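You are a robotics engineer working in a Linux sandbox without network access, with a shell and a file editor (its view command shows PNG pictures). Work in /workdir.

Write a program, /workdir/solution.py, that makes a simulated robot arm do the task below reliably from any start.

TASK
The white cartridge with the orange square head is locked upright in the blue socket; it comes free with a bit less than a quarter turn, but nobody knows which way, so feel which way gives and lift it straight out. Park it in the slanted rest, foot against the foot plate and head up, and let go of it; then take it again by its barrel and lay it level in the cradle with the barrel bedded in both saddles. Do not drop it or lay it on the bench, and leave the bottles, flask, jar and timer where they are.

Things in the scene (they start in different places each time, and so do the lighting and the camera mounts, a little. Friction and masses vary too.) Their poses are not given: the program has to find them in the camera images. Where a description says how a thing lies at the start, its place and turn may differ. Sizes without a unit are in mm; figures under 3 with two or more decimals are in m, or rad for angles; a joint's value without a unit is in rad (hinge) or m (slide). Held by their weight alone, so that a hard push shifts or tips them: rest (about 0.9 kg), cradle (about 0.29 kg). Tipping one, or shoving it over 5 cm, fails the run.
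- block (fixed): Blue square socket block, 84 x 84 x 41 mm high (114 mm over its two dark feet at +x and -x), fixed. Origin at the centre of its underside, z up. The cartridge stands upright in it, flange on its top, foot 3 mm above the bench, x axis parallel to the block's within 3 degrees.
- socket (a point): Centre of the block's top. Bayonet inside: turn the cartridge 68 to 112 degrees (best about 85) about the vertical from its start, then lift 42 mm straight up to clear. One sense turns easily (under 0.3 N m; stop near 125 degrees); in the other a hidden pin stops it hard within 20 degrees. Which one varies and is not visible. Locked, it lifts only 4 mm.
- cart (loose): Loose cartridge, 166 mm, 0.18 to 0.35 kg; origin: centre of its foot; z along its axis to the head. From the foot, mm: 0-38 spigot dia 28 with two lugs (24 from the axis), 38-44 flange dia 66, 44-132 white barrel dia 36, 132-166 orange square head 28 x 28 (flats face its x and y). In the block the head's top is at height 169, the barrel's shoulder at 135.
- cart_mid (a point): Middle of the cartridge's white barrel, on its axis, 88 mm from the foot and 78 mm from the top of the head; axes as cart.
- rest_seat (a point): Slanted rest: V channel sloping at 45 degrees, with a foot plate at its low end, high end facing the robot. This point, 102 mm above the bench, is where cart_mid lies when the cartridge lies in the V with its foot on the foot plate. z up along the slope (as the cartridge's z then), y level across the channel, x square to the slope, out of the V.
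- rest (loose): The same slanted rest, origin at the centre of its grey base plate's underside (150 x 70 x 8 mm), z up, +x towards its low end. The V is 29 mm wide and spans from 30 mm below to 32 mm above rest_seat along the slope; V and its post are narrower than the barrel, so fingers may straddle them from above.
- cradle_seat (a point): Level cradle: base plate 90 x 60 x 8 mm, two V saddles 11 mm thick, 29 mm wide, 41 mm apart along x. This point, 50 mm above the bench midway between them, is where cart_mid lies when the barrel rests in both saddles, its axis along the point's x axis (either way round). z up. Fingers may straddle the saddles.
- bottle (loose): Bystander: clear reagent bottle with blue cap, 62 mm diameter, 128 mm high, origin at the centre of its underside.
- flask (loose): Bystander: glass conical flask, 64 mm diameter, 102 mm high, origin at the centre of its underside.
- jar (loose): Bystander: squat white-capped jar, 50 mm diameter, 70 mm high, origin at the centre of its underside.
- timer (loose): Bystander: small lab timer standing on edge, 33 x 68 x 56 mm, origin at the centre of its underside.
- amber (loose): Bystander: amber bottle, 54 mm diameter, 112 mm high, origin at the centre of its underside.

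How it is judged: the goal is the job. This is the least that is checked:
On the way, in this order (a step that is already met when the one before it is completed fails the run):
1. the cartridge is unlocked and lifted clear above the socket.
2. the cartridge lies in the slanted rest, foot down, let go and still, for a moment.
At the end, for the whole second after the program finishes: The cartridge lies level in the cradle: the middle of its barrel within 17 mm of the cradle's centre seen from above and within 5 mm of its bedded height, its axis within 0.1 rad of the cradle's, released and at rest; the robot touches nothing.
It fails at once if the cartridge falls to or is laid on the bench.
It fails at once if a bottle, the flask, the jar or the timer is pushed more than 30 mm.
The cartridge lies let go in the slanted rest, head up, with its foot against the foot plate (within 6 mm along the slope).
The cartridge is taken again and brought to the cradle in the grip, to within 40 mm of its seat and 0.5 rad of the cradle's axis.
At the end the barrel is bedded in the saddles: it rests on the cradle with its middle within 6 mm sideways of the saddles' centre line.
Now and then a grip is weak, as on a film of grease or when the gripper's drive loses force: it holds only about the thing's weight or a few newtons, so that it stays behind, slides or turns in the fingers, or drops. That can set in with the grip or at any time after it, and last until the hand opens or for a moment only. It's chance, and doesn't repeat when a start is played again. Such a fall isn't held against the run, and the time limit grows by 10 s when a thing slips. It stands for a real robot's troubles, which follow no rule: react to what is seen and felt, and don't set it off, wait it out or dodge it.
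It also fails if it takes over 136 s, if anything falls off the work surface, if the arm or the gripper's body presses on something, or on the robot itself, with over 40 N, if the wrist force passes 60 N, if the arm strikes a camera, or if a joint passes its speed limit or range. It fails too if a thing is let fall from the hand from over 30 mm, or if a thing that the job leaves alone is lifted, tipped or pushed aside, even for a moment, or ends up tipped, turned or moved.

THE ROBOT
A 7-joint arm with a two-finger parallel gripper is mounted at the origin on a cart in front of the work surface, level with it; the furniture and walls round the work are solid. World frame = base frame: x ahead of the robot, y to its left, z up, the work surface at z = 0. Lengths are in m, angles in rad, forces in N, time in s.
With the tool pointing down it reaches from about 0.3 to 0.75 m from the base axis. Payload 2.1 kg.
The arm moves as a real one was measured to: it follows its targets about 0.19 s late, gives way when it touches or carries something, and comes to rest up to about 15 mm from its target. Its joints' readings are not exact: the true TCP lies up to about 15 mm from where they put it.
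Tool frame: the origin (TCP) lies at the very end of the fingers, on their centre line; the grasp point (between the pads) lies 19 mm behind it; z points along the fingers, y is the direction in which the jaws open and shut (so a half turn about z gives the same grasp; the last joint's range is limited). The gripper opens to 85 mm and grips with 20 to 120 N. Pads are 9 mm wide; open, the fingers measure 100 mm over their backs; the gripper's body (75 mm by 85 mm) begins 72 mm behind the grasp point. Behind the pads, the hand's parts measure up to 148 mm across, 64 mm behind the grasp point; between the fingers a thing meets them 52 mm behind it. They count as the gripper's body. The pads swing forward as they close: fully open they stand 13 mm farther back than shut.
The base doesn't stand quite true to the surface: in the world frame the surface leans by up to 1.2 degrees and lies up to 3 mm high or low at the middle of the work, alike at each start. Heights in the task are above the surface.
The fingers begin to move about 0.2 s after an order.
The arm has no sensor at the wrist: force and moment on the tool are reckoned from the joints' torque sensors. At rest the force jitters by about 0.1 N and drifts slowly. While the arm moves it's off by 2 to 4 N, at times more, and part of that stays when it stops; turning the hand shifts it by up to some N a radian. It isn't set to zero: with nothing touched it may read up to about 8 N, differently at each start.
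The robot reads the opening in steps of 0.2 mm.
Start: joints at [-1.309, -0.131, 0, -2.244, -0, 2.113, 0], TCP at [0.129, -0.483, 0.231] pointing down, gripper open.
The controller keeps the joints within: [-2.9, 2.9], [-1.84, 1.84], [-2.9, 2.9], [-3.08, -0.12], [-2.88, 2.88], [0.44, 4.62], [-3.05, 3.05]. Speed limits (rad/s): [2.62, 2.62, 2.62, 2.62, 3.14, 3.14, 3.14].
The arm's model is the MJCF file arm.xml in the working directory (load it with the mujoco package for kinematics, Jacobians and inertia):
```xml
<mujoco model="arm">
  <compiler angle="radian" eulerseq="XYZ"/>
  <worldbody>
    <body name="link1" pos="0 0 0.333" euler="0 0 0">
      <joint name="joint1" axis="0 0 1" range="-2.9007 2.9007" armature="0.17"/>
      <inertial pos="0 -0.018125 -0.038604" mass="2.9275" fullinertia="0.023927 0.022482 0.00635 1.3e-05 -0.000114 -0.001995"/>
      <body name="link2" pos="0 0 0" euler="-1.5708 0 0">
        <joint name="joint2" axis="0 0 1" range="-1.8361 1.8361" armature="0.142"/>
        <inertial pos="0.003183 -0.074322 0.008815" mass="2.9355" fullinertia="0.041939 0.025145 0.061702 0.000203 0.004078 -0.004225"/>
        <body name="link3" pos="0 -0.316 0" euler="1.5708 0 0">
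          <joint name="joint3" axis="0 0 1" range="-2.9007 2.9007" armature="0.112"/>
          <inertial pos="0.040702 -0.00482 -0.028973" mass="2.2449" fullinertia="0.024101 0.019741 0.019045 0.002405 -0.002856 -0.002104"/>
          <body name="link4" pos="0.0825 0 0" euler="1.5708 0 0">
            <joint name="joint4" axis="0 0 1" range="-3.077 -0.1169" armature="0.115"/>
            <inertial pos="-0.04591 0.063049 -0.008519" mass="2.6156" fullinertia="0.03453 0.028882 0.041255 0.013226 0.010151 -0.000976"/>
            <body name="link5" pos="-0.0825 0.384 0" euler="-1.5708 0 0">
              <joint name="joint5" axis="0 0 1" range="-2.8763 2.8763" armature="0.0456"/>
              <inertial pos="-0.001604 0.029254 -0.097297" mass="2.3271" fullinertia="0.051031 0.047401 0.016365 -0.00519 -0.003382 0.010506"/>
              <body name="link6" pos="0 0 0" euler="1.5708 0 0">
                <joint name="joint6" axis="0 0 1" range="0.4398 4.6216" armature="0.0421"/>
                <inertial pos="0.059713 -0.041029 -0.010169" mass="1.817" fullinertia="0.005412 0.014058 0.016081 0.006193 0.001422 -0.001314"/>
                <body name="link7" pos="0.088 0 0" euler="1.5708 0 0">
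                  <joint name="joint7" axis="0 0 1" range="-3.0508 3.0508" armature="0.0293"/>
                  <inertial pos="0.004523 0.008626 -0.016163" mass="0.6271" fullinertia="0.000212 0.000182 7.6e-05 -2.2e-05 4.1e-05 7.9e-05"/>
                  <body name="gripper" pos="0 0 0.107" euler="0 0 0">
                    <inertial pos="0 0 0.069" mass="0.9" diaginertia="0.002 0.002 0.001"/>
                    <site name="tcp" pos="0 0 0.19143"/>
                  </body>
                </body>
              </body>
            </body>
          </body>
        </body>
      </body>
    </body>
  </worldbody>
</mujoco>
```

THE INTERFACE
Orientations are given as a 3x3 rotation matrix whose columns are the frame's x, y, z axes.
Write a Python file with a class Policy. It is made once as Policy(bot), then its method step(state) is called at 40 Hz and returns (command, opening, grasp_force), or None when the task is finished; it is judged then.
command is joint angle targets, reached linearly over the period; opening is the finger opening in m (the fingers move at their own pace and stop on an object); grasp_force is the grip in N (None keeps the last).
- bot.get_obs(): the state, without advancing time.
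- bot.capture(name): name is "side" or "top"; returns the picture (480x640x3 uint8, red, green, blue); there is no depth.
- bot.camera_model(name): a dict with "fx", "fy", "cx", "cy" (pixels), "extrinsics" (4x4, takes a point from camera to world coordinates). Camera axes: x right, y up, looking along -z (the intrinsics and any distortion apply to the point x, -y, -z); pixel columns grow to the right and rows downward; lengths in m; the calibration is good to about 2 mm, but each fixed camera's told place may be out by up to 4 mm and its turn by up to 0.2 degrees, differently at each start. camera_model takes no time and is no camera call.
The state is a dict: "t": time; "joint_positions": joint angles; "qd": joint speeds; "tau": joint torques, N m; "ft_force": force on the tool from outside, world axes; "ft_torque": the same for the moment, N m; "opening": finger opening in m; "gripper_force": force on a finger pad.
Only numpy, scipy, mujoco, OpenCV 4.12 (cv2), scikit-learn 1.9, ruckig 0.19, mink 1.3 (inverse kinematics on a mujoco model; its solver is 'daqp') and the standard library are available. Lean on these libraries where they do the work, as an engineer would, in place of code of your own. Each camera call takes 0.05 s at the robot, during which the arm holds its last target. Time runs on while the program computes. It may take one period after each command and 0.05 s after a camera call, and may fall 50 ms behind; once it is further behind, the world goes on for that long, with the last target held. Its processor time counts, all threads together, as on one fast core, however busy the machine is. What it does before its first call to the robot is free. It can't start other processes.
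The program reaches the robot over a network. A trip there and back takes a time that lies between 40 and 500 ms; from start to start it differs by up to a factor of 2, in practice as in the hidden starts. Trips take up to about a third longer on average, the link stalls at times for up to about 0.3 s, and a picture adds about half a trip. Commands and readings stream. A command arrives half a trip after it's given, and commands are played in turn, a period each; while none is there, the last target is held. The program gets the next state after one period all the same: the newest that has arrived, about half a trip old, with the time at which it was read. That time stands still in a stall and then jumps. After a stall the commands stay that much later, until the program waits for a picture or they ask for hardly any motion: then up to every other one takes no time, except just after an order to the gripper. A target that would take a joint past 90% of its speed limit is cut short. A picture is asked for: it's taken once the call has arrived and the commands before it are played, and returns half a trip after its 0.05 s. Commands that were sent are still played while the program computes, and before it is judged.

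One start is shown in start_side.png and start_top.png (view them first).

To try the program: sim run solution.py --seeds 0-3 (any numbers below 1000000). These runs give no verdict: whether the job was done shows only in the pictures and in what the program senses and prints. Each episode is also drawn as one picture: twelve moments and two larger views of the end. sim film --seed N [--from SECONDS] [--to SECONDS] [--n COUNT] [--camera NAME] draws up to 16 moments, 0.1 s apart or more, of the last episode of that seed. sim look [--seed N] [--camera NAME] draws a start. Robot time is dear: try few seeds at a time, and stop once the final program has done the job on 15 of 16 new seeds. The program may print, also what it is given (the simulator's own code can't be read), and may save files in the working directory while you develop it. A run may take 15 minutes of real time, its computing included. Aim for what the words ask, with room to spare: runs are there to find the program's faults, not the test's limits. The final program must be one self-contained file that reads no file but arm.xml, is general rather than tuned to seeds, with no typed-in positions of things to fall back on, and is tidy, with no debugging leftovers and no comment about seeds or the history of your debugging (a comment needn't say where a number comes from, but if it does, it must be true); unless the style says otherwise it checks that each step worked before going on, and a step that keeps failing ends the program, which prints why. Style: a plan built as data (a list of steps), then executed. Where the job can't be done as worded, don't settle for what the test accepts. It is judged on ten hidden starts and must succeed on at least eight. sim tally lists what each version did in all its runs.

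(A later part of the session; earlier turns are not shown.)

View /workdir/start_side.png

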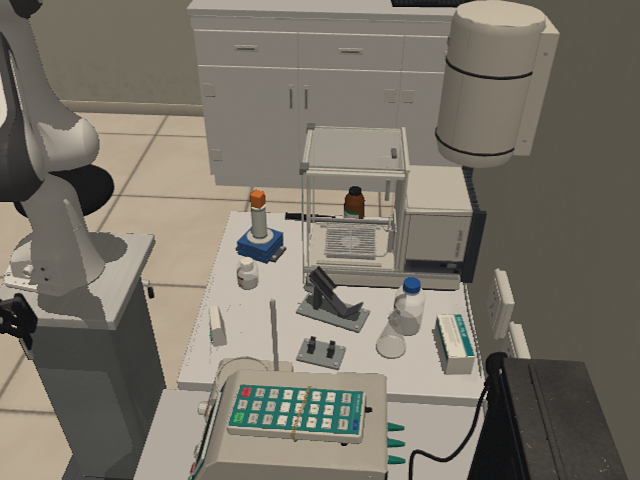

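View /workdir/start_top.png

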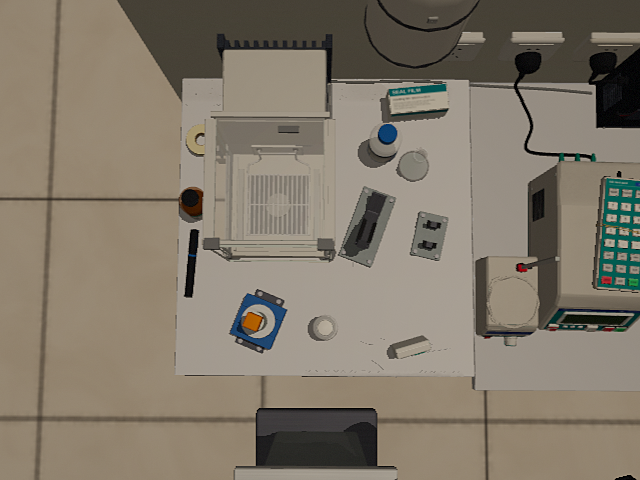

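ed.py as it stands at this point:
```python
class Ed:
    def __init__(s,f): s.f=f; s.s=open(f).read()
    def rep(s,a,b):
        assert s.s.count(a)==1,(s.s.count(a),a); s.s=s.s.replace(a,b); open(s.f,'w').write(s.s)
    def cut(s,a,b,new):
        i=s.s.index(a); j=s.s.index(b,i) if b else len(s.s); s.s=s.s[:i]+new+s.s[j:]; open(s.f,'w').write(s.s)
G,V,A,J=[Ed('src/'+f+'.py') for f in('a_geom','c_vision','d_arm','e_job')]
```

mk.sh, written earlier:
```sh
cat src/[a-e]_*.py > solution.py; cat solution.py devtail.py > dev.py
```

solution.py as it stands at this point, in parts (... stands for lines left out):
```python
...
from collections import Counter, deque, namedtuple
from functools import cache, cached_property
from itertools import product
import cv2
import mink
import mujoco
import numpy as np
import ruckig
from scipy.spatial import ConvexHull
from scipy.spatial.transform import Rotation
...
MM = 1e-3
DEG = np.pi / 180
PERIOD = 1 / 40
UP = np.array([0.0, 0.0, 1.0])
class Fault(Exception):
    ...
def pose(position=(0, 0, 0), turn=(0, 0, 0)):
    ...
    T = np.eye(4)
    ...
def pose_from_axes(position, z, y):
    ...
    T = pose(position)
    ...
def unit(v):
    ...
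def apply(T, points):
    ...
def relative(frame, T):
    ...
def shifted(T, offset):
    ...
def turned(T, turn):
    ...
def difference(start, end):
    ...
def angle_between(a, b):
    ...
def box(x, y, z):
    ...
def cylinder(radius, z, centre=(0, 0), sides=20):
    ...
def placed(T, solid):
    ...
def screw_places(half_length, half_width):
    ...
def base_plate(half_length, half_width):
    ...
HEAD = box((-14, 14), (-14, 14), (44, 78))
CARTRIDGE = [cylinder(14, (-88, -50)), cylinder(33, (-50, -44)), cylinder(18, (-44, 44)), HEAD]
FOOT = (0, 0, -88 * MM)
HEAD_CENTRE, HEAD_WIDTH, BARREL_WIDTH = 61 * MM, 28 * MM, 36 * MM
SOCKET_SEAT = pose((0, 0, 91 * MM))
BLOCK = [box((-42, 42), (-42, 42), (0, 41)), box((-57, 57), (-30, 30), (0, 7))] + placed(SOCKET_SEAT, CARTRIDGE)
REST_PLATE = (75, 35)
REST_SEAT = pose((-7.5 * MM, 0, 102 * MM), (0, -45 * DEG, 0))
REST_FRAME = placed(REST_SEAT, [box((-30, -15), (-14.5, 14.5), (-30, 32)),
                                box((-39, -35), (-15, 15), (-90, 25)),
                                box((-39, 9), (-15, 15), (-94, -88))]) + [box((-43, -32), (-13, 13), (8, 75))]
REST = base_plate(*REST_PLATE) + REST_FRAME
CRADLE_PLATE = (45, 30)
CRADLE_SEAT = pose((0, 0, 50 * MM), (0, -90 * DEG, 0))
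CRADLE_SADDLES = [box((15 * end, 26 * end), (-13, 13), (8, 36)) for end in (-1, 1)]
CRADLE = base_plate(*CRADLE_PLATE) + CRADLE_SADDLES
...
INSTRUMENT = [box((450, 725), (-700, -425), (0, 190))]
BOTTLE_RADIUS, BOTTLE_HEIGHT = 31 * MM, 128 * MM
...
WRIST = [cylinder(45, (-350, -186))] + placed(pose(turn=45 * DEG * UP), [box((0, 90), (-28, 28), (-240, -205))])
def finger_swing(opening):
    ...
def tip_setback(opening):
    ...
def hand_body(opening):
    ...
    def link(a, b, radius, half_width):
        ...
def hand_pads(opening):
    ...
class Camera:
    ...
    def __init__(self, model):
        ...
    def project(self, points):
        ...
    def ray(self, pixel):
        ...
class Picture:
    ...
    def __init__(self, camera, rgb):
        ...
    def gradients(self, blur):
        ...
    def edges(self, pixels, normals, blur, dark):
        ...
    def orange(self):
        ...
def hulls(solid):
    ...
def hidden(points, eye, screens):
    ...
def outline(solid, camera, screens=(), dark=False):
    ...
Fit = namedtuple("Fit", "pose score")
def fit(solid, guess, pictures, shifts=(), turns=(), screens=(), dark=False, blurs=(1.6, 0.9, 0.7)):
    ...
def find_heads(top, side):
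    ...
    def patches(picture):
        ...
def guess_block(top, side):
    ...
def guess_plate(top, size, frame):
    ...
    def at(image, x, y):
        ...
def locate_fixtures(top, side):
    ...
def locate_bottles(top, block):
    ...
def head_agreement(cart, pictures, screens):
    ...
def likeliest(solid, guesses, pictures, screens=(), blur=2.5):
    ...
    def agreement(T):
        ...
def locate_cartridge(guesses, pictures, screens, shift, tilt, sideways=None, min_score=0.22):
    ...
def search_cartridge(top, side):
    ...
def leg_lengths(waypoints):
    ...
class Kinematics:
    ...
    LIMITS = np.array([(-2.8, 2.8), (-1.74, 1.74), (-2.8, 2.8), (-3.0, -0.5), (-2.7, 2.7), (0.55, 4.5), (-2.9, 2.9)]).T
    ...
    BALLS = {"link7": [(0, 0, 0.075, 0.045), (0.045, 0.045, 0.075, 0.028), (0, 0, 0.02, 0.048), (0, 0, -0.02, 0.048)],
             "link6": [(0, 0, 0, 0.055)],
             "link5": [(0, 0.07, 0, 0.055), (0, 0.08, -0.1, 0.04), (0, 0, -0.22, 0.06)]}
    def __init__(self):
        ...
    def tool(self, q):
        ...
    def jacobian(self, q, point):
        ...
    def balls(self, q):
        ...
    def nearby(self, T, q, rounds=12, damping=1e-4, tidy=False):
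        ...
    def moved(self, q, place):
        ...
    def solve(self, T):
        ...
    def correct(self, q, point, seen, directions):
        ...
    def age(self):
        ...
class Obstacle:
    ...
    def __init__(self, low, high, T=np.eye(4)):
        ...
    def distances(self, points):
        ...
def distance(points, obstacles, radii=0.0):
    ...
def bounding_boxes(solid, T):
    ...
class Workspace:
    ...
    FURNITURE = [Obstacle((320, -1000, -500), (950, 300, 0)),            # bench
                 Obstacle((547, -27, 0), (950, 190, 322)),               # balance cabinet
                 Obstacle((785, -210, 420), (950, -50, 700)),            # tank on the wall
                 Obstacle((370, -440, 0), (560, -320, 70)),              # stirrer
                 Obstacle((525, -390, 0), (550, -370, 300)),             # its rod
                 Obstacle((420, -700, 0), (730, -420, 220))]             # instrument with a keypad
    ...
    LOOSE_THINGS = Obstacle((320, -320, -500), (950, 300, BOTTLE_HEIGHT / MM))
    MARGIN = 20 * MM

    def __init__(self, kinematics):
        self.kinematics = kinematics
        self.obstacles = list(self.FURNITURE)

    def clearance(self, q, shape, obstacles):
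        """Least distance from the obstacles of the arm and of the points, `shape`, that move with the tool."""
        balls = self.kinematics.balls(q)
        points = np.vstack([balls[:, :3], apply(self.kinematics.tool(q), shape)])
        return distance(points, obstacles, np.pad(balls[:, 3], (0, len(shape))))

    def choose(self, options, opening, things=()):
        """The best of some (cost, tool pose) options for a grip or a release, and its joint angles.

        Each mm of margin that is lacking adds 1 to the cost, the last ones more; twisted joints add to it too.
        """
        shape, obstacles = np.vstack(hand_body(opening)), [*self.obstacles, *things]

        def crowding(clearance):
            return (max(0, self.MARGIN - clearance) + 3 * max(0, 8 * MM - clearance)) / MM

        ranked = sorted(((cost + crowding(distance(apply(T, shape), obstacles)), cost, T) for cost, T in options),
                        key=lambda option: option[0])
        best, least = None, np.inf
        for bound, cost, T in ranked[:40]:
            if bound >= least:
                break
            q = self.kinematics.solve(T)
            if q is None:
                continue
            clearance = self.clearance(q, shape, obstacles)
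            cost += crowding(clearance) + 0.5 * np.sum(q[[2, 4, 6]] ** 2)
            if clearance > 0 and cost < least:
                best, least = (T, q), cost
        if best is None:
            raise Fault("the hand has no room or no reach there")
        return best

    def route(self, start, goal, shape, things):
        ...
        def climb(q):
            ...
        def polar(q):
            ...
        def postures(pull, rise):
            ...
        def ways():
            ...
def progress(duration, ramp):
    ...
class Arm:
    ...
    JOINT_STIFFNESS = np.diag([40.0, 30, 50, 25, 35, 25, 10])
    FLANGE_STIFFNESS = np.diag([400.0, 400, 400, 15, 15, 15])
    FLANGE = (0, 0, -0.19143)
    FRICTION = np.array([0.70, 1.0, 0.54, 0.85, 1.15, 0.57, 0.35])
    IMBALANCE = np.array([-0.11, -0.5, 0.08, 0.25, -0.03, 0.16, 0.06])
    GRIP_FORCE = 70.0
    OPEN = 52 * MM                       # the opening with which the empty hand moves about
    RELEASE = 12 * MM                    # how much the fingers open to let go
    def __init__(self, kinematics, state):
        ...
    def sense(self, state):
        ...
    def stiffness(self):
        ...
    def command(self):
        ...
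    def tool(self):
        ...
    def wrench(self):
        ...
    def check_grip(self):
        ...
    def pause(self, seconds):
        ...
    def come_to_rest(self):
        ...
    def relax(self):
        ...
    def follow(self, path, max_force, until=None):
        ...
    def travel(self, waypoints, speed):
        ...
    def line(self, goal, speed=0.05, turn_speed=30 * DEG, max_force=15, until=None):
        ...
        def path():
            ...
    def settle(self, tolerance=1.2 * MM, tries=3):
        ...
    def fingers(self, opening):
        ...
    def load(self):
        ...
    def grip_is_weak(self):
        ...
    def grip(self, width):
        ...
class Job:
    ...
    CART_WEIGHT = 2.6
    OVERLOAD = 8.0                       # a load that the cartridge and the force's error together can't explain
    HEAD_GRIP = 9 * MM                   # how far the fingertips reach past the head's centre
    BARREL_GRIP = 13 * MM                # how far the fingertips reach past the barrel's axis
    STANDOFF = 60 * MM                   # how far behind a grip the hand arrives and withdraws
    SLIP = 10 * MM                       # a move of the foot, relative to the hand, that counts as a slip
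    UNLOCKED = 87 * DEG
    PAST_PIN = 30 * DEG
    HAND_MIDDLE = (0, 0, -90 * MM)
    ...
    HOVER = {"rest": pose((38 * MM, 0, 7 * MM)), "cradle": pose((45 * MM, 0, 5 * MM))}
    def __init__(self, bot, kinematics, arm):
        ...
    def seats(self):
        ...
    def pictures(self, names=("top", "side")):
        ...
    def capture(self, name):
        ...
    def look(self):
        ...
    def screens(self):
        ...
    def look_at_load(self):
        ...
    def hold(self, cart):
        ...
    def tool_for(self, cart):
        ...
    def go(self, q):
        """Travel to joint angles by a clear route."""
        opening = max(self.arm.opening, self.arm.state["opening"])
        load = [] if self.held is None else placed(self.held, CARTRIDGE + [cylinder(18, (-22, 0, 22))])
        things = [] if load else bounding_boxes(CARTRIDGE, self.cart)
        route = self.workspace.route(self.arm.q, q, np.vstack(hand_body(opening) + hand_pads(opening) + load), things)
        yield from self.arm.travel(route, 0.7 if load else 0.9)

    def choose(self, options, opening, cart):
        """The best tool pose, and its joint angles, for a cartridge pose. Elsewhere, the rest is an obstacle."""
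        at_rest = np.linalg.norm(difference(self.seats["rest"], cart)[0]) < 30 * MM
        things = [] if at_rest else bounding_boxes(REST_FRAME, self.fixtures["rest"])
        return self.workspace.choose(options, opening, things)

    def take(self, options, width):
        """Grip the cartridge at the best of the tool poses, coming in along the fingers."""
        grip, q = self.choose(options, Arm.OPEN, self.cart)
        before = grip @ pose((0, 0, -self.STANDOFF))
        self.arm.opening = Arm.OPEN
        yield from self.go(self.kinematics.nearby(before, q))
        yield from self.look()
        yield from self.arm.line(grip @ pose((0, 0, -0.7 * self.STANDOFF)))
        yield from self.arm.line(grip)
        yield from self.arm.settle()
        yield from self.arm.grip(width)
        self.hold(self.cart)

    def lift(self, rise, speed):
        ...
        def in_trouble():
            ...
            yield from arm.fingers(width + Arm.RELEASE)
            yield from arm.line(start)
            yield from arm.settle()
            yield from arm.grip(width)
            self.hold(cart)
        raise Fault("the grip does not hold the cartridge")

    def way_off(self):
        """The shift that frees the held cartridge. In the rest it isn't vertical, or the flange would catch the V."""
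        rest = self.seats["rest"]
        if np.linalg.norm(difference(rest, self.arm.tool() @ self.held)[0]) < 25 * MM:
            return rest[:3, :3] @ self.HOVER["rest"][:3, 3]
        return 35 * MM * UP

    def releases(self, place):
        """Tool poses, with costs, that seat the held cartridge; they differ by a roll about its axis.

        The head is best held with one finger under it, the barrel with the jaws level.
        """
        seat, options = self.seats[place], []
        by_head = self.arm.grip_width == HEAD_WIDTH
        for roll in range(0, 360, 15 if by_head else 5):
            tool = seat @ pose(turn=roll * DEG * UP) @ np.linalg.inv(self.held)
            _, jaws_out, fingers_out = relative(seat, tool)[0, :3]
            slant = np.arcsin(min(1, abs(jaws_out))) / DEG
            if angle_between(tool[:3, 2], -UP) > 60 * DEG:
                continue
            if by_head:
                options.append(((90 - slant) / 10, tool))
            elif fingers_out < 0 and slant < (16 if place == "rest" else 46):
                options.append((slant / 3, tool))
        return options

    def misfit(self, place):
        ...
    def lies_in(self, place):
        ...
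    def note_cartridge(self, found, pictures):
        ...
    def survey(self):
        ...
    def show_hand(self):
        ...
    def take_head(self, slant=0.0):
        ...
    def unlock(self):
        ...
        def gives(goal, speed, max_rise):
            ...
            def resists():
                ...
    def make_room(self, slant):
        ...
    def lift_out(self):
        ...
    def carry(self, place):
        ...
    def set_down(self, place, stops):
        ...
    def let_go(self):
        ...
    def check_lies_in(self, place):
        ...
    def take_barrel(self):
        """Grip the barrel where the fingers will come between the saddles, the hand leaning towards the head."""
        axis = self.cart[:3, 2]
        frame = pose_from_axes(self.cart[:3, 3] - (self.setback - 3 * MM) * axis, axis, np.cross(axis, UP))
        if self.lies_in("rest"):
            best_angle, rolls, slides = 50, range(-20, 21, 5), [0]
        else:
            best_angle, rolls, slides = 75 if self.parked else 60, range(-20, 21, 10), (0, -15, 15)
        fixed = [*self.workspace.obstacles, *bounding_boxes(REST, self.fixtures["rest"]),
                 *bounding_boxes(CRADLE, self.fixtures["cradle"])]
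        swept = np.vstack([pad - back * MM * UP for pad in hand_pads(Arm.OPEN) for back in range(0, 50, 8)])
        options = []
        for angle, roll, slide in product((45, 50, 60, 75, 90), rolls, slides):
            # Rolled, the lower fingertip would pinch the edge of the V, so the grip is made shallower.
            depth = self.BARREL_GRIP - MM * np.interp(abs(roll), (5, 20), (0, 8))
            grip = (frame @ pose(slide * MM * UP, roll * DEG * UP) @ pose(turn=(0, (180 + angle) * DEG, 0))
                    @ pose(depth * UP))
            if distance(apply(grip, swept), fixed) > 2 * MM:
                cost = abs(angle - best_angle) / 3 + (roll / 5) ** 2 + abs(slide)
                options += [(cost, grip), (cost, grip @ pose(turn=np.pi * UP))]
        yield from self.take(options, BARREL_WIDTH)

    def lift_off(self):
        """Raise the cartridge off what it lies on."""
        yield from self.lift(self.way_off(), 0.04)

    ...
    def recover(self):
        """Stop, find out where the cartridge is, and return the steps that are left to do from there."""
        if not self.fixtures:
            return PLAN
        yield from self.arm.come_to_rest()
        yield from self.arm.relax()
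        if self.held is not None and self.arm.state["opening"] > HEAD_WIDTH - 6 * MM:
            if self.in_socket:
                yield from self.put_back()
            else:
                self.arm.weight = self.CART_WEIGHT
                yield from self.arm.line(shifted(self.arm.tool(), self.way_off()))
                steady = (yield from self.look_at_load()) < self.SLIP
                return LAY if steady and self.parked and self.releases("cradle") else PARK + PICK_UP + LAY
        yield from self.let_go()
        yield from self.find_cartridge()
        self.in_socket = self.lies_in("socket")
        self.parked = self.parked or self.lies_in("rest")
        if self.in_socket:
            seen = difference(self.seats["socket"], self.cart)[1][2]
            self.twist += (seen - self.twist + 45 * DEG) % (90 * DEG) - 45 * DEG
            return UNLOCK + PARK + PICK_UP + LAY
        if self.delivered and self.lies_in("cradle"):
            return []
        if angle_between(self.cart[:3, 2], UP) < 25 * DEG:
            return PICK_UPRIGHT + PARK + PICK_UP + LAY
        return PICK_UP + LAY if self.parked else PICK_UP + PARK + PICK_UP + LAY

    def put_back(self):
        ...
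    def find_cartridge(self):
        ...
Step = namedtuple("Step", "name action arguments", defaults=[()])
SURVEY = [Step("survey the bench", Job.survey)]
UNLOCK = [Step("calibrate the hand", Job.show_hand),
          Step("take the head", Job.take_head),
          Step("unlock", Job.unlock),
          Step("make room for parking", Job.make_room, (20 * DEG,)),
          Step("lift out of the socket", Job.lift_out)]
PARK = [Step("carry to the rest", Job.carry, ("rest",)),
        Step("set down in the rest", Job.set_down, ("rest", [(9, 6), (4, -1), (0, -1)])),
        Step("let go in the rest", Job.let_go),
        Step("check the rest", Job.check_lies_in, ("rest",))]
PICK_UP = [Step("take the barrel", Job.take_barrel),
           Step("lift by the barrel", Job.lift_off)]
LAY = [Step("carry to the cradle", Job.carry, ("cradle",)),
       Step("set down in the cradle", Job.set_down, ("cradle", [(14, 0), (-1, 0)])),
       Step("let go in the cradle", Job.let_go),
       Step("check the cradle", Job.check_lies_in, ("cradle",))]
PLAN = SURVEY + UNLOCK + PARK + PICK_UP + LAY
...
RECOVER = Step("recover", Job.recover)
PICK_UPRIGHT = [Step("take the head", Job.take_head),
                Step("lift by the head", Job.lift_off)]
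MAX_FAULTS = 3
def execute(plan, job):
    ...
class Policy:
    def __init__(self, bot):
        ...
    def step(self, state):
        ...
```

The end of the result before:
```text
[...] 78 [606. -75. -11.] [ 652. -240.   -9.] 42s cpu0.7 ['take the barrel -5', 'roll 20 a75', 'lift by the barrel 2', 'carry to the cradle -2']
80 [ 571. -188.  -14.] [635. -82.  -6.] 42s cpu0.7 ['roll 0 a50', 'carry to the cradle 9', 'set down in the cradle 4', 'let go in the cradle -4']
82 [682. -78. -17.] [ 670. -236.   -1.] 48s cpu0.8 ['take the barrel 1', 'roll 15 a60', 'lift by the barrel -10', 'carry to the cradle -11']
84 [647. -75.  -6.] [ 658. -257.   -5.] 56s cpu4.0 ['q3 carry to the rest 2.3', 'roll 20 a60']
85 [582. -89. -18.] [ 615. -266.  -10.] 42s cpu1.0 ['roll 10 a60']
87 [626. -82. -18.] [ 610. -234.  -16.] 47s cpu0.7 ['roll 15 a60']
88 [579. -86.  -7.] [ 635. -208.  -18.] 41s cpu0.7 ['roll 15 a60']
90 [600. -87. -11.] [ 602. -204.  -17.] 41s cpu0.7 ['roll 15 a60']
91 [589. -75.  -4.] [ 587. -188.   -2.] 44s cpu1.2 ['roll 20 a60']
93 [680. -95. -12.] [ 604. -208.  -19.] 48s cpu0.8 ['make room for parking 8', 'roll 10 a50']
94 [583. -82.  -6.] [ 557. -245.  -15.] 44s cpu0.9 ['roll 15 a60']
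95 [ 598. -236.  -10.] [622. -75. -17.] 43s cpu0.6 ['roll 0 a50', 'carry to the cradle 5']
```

```bash
cd /workdir; export OMP_NUM_THREADS=1; python - <<'E'
from ed import *
A.cut('''    def clearance(self, q''','''        Each mm of margin''','''    def clearance(self, q, shape, obstacles, shifts=(0,)):
        """Least distance from the obstacles of the arm and of the tool's points, `shape`, at any of some shifts."""
        balls = self.kinematics.balls(q)
        points = np.vstack([balls[:, :3], apply(self.kinematics.tool(q), shape)])
        return min(distance(points + shift, obstacles, np.pad(balls[:, 3], (0, len(shape)))) for shift in shifts)

    def choose(self, options, opening, things=(), standoff=0, rise=0):
        """The best of some (cost, tool pose) options for a grip or a release, and its joint angles.

        The hand needs room there, drawn back along the fingers by `standoff`, and shifted by `rise`.
''')
A.rep("            clearance = self.clearance(q, shape, obstacles)\n            cost","            clearance = self.clearance(q, shape, obstacles, (0, -standoff * T[:3, 2], rise))\n            cost")
J.cut('''    def choose(self, options''','''    def take(self''','''    def at_rest(self, cart):
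        return np.linalg.norm(difference(self.seats["rest"], cart)[0]) < 25 * MM

    def way_off(self, cart):
        """The shift that frees a cartridge. In the rest it isn't vertical, or the flange would catch the V."""
        return self.seats["rest"][:3, :3] @ self.HOVER["rest"][:3, 3] if self.at_rest(cart) else 35 * MM * UP

    def choose(self, options, opening, cart):
        """The best tool pose, and its joint angles, for a cartridge pose. Elsewhere, the rest is an obstacle."""
        things = [] if self.at_rest(cart) else bounding_boxes(REST_FRAME, self.fixtures["rest"])
        return self.workspace.choose(options, opening, things, self.STANDOFF, self.way_off(cart))

''')
J.cut('''    def way_off(self):''','''    def releases''','')
J.rep("self.lift(self.way_off(), 0.04)","self.lift(self.way_off(self.cart), 0.04)")
J.rep("shifted(self.arm.tool(), self.way_off()))","shifted(self.arm.tool(), self.way_off(self.arm.tool() @ self.held)))")
J.rep("product((45, 50, 60, 75, 90), rolls","product((45, 50, 60, 68, 75, 90), rolls")
E
sh mk.sh
for k in 0 1 2 3; do python t9.py $((k*24)) $((k*24+24)) > o9$k & done; wait; cat o9? | grep -vE "\['roll (0|5|10|15) a..'\]"; cat o9?|wc -l
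```

```text
7 [633. -76.  -5.] [ 579. -248.   -3.] 44s cpu0.8 ['roll 20 a60']
13 [664. -78.  -4.] [ 583. -273.   -1.] 55s cpu3.4 ['q3 carry to the rest 2.3', 'roll 20 a50']
19 [607. -74. -16.] [ 559. -247.   -6.] 48s cpu0.7 ['roll 20 a68']
25 [ 573. -125.  -17.] [ 596. -282.  -16.] 42s cpu0.9 ['roll 0 a50', 'let go in the cradle 9']
28 [663. -76.  -5.] [ 556. -276.  -13.] 56s cpu3.8 ['q3 carry to the rest 2.3', 'roll 20 a50']
37 [644. -89. -20.] [ 636. -246.  -11.] 48s cpu0.7 ['make room for parking 9', 'roll 10 a60']
41 [ 651. -187.  -13.] [676. -83. -19.] 42s cpu0.6 ['roll 0 a50', 'carry to the cradle 8']
44 [ 668. -264.   -3.] [ 568. -111.  -13.] 49s cpu2.6 ['q3 carry to the rest 2.1', 'roll 0 a50']
55 [660. -77. -17.] [ 580. -227.   -5.] 50s cpu0.8 ['roll 20 a60']
59 [ 597. -261.  -17.] [628. -80. -19.] 43s cpu0.7 ['roll 0 a50', 'carry to the cradle 4']
60 [678. -70. -13.] [ 590. -206.  -20.] 48s cpu0.8 ['take the barrel 5', 'roll 20 a50']
61 [601. -83.  -7.] [ 637. -233.   -0.] 44s cpu1.0 ['unlock 9', 'lift out of the socket 9', 'roll 15 a60']
63 [625. -70. -18.] [ 613. -260.  -17.] 48s cpu0.7 ['roll 20 a68']
75 [672. -73.  -3.] [ 554. -236.   -4.] 55s cpu3.2 ['q3 carry to the rest 2.3', 'take the barrel 7', 'roll 20 a50']
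76 [657. -71.  -7.] [ 639. -273.  -14.] 49s cpu0.8 ['roll 20 a60', 'lift by the barrel 6', 'carry to the cradle 6']
78 [606. -75. -11.] [ 652. -240.   -9.] 42s cpu0.6 ['roll 20 a68']
80 [ 571. -188.  -14.] [635. -82.  -6.] 42s cpu0.6 ['roll 0 a50', 'carry to the cradle 9', 'set down in the cradle 4', 'let go in the cradle -4']
82 [682. -78. -17.] [ 670. -236.   -1.] 48s cpu0.6 ['roll 20 a50']
84 [647. -75.  -6.] [ 658. -257.   -5.] 56s cpu3.5 ['q3 carry to the rest 2.3', 'roll 20 a60']
91 [589. -75.  -4.] [ 587. -188.   -2.] 44s cpu0.8 ['roll 20 a60']
93 [680. -95. -12.] [ 604. -208.  -19.] 48s cpu0.7 ['make room for parking 8', 'roll 10 a50']
95 [ 598. -236.  -10.] [622. -75. -17.] 43s cpu0.7 ['roll 0 a50', 'carry to the cradle 5']
96
```

```bash
cd /workdir; export OMP_NUM_THREADS=1; sim run dev.py --seeds 105,216,202,227 | tee o; python audit.py $(grep -oP 'key \K\d+' o); for k in $(grep -oP 'key \K\d+' o); do echo $k; sed -n '/STEP take the barrel/,$p' data/r_$k.txt | grep -E "choose|held"; done
```

View /workdir/pics/z.png

View /workdir/pics/p.png

```text
seed 105: ran (62.14 s, 3.02 s of it while the program computed)
  peaks (forces smoothed over 0.04 s; joint_speed as a share of its limit): {'wrist_N': 6.32, 'joint_speed': 0.39}
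  printed:
       misfit rest [ 0.6  1.8 -0. ] 1.2 deg setback 6
       misfit cradle [ 3.4 -1.7  0.4] 1.4 deg setback 6
    done: the cartridge lies in the cradle
    key 46824
seed 216: ran (80.79 s, 3.61 s of it while the program computed)
  peaks (forces smoothed over 0.04 s; joint_speed as a share of its limit): {'wrist_N': 5.07, 'joint_speed': 0.46}
  printed:
       misfit rest [1.3 0.2 0.6] 0.4 deg setback 6
       misfit cradle [ 0.1  0.3 -0.6] 0.1 deg setback 6
    done: the cartridge lies in the cradle
    key 47349
seed 202: ran (74.05 s, 3.95 s of it while the program computed)
  peaks (forces smoothed over 0.04 s; joint_speed as a share of its limit): {'wrist_N': 5.55, 'joint_speed': 0.37}
  printed:
       misfit rest [ 1.  -0.1  0.2] 0.6 deg setback 6
       misfit cradle [ 4.  -2.1  1.6] 2.4 deg setback 6
    done: the cartridge lies in the cradle
    key 48430
seed 227: ran (74.25 s, 3.77 s of it while the program computed)
  peaks (forces smoothed over 0.04 s; joint_speed as a share of its limit): {'wrist_N': 6.85, 'joint_speed': 0.35}
  printed:
       misfit rest [ 0.3  1.  -0.3] 1.5 deg setback 6
       misfit cradle [-2.   0.1  0. ] 0.9 deg setback 6
    done: the cartridge lies in the cradle
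    key 46384
seed 105 drawn, picture: /workdir/pics/film_81_105.png
seed 202 drawn, picture: /workdir/pics/film_81_202.png
seed 216 drawn, picture: /workdir/pics/film_81_216.png
seed 227 drawn, picture: /workdir/pics/film_81_227.png
4 run
46824 furniture 15 @45 take the barrel | bottle gap 40 moved [0.0] rest,cradle [0.3 4. ] weak [] []
47349 furniture 20 @62 take the barrel | bottle gap 22 moved [0.1] rest,cradle [2.  0.4] weak [] []
48430 furniture 20 @54 take the barrel | bottle gap 42 moved [0.1] rest,cradle [1.9 1.3] weak [] []
46384 furniture 42 @17 unlock | bottle gap 49 moved [0.0] rest,cradle [0.9 0.8] weak [] []
46824
  36.4    choose -0.31 0.70 0.07 -1.40 0.23 1.68 0.01 z [-31.4  36.3 -87.7] clear 15
  45.8    held [-2.2 -0.8 -5. ] [-92.7  -0.1 -37.6] open 31.9 F 71 twist 87
  48.4    held [-3.  -0.2 -4.9] [-92.6   0.  -37.8] open 31.9 F 71 twist 87
  48.4    choose -0.63 0.39 0.25 -2.26 0.29 2.99 -0.62 z [ 37.8  -1.5 -92.6] clear 54
  53.3    held [-1.5 -0.1 -6.6] [-92.2  -0.4 -38.7] open 31.9 F 71 twist 87
  57.2    held [-1.5 -0.1 -6.6] [-92.2  -0.4 -38.7] open 31.9 F 71 twist 87
47349
  53.6    choose -0.26 0.52 0.06 -1.70 0.20 2.14 0.05 z [ -3.   20.9 -97.8] clear 20
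  62.4    held [-2.6 -0.5 -9.2] [-76.5   0.6 -64.4] open 32.3 F 71 twist -87
  64.7    held [ -1.8  -0.1 -12. ] [-77.2  -0.1 -63.6] open 32.3 F 71 twist -87
  64.7    choose -0.26 0.56 -0.04 -2.25 0.05 3.50 -0.03 z [ 59.7 -21.9 -77.2] clear 54
  70.2    held [ -4.    0.1 -12. ] [-78.5   0.1 -62. ] open 32.3 F 71 twist -87
  75.1    held [ -4.    0.1 -12. ] [-78.5   0.1 -62. ] open 32.3 F 71 twist -87
48430
  46.3    choose -0.25 0.51 0.05 -1.71 0.18 2.10 -0.10 z [ -6.9  20.1 -97.7] clear 20
  55.2    held [-3.  -0.3 -9.2] [-76.4   0.6 -64.5] open 32.5 F 71 twist -87
  57.6    held [ -1.9  -0.1 -10.3] [-76.6   0.1 -64.2] open 32.5 F 71 twist -87
  57.6    choose -0.87 0.59 0.35 -2.27 -0.42 3.48 -0.09 z [ 63.8  -7.9 -76.6] clear 27
  64.4    held [ -0.4  -0.2 -12.7] [-77.   -0.1 -63.8] open 32.5 F 71 twist -87
  68.3    held [ -0.4  -0.2 -12.7] [-77.   -0.1 -63.8] open 32.5 F 71 twist -87
46384
  47.6    choose -0.37 0.64 -0.00 -1.50 -0.02 2.04 -0.19 z [-11.1   2.  -99.4] clear 73
  55.7    held [ -3.2  -3.  -14.5] [-76.3   0.2 -64.6] open 32.9 F 70 twist -87
  58.0    held [ -2.5  -0.1 -18.3] [-77.3   0.  -63.5] open 32.9 F 70 twist -87
  58.0    choose -0.29 0.42 0.03 -2.60 -0.07 3.72 -0.07 z [ 62.1 -13.4 -77.2] clear 50
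  64.5    held [ -0.4   0.2 -19.4] [-76.4  -0.2 -64.6] open 32.9 F 70 twist -87
  68.5    held [ -0.4   0.2 -19.4] [-76.4  -0.2 -64.6] open 32.9 F 71 twist -87
```

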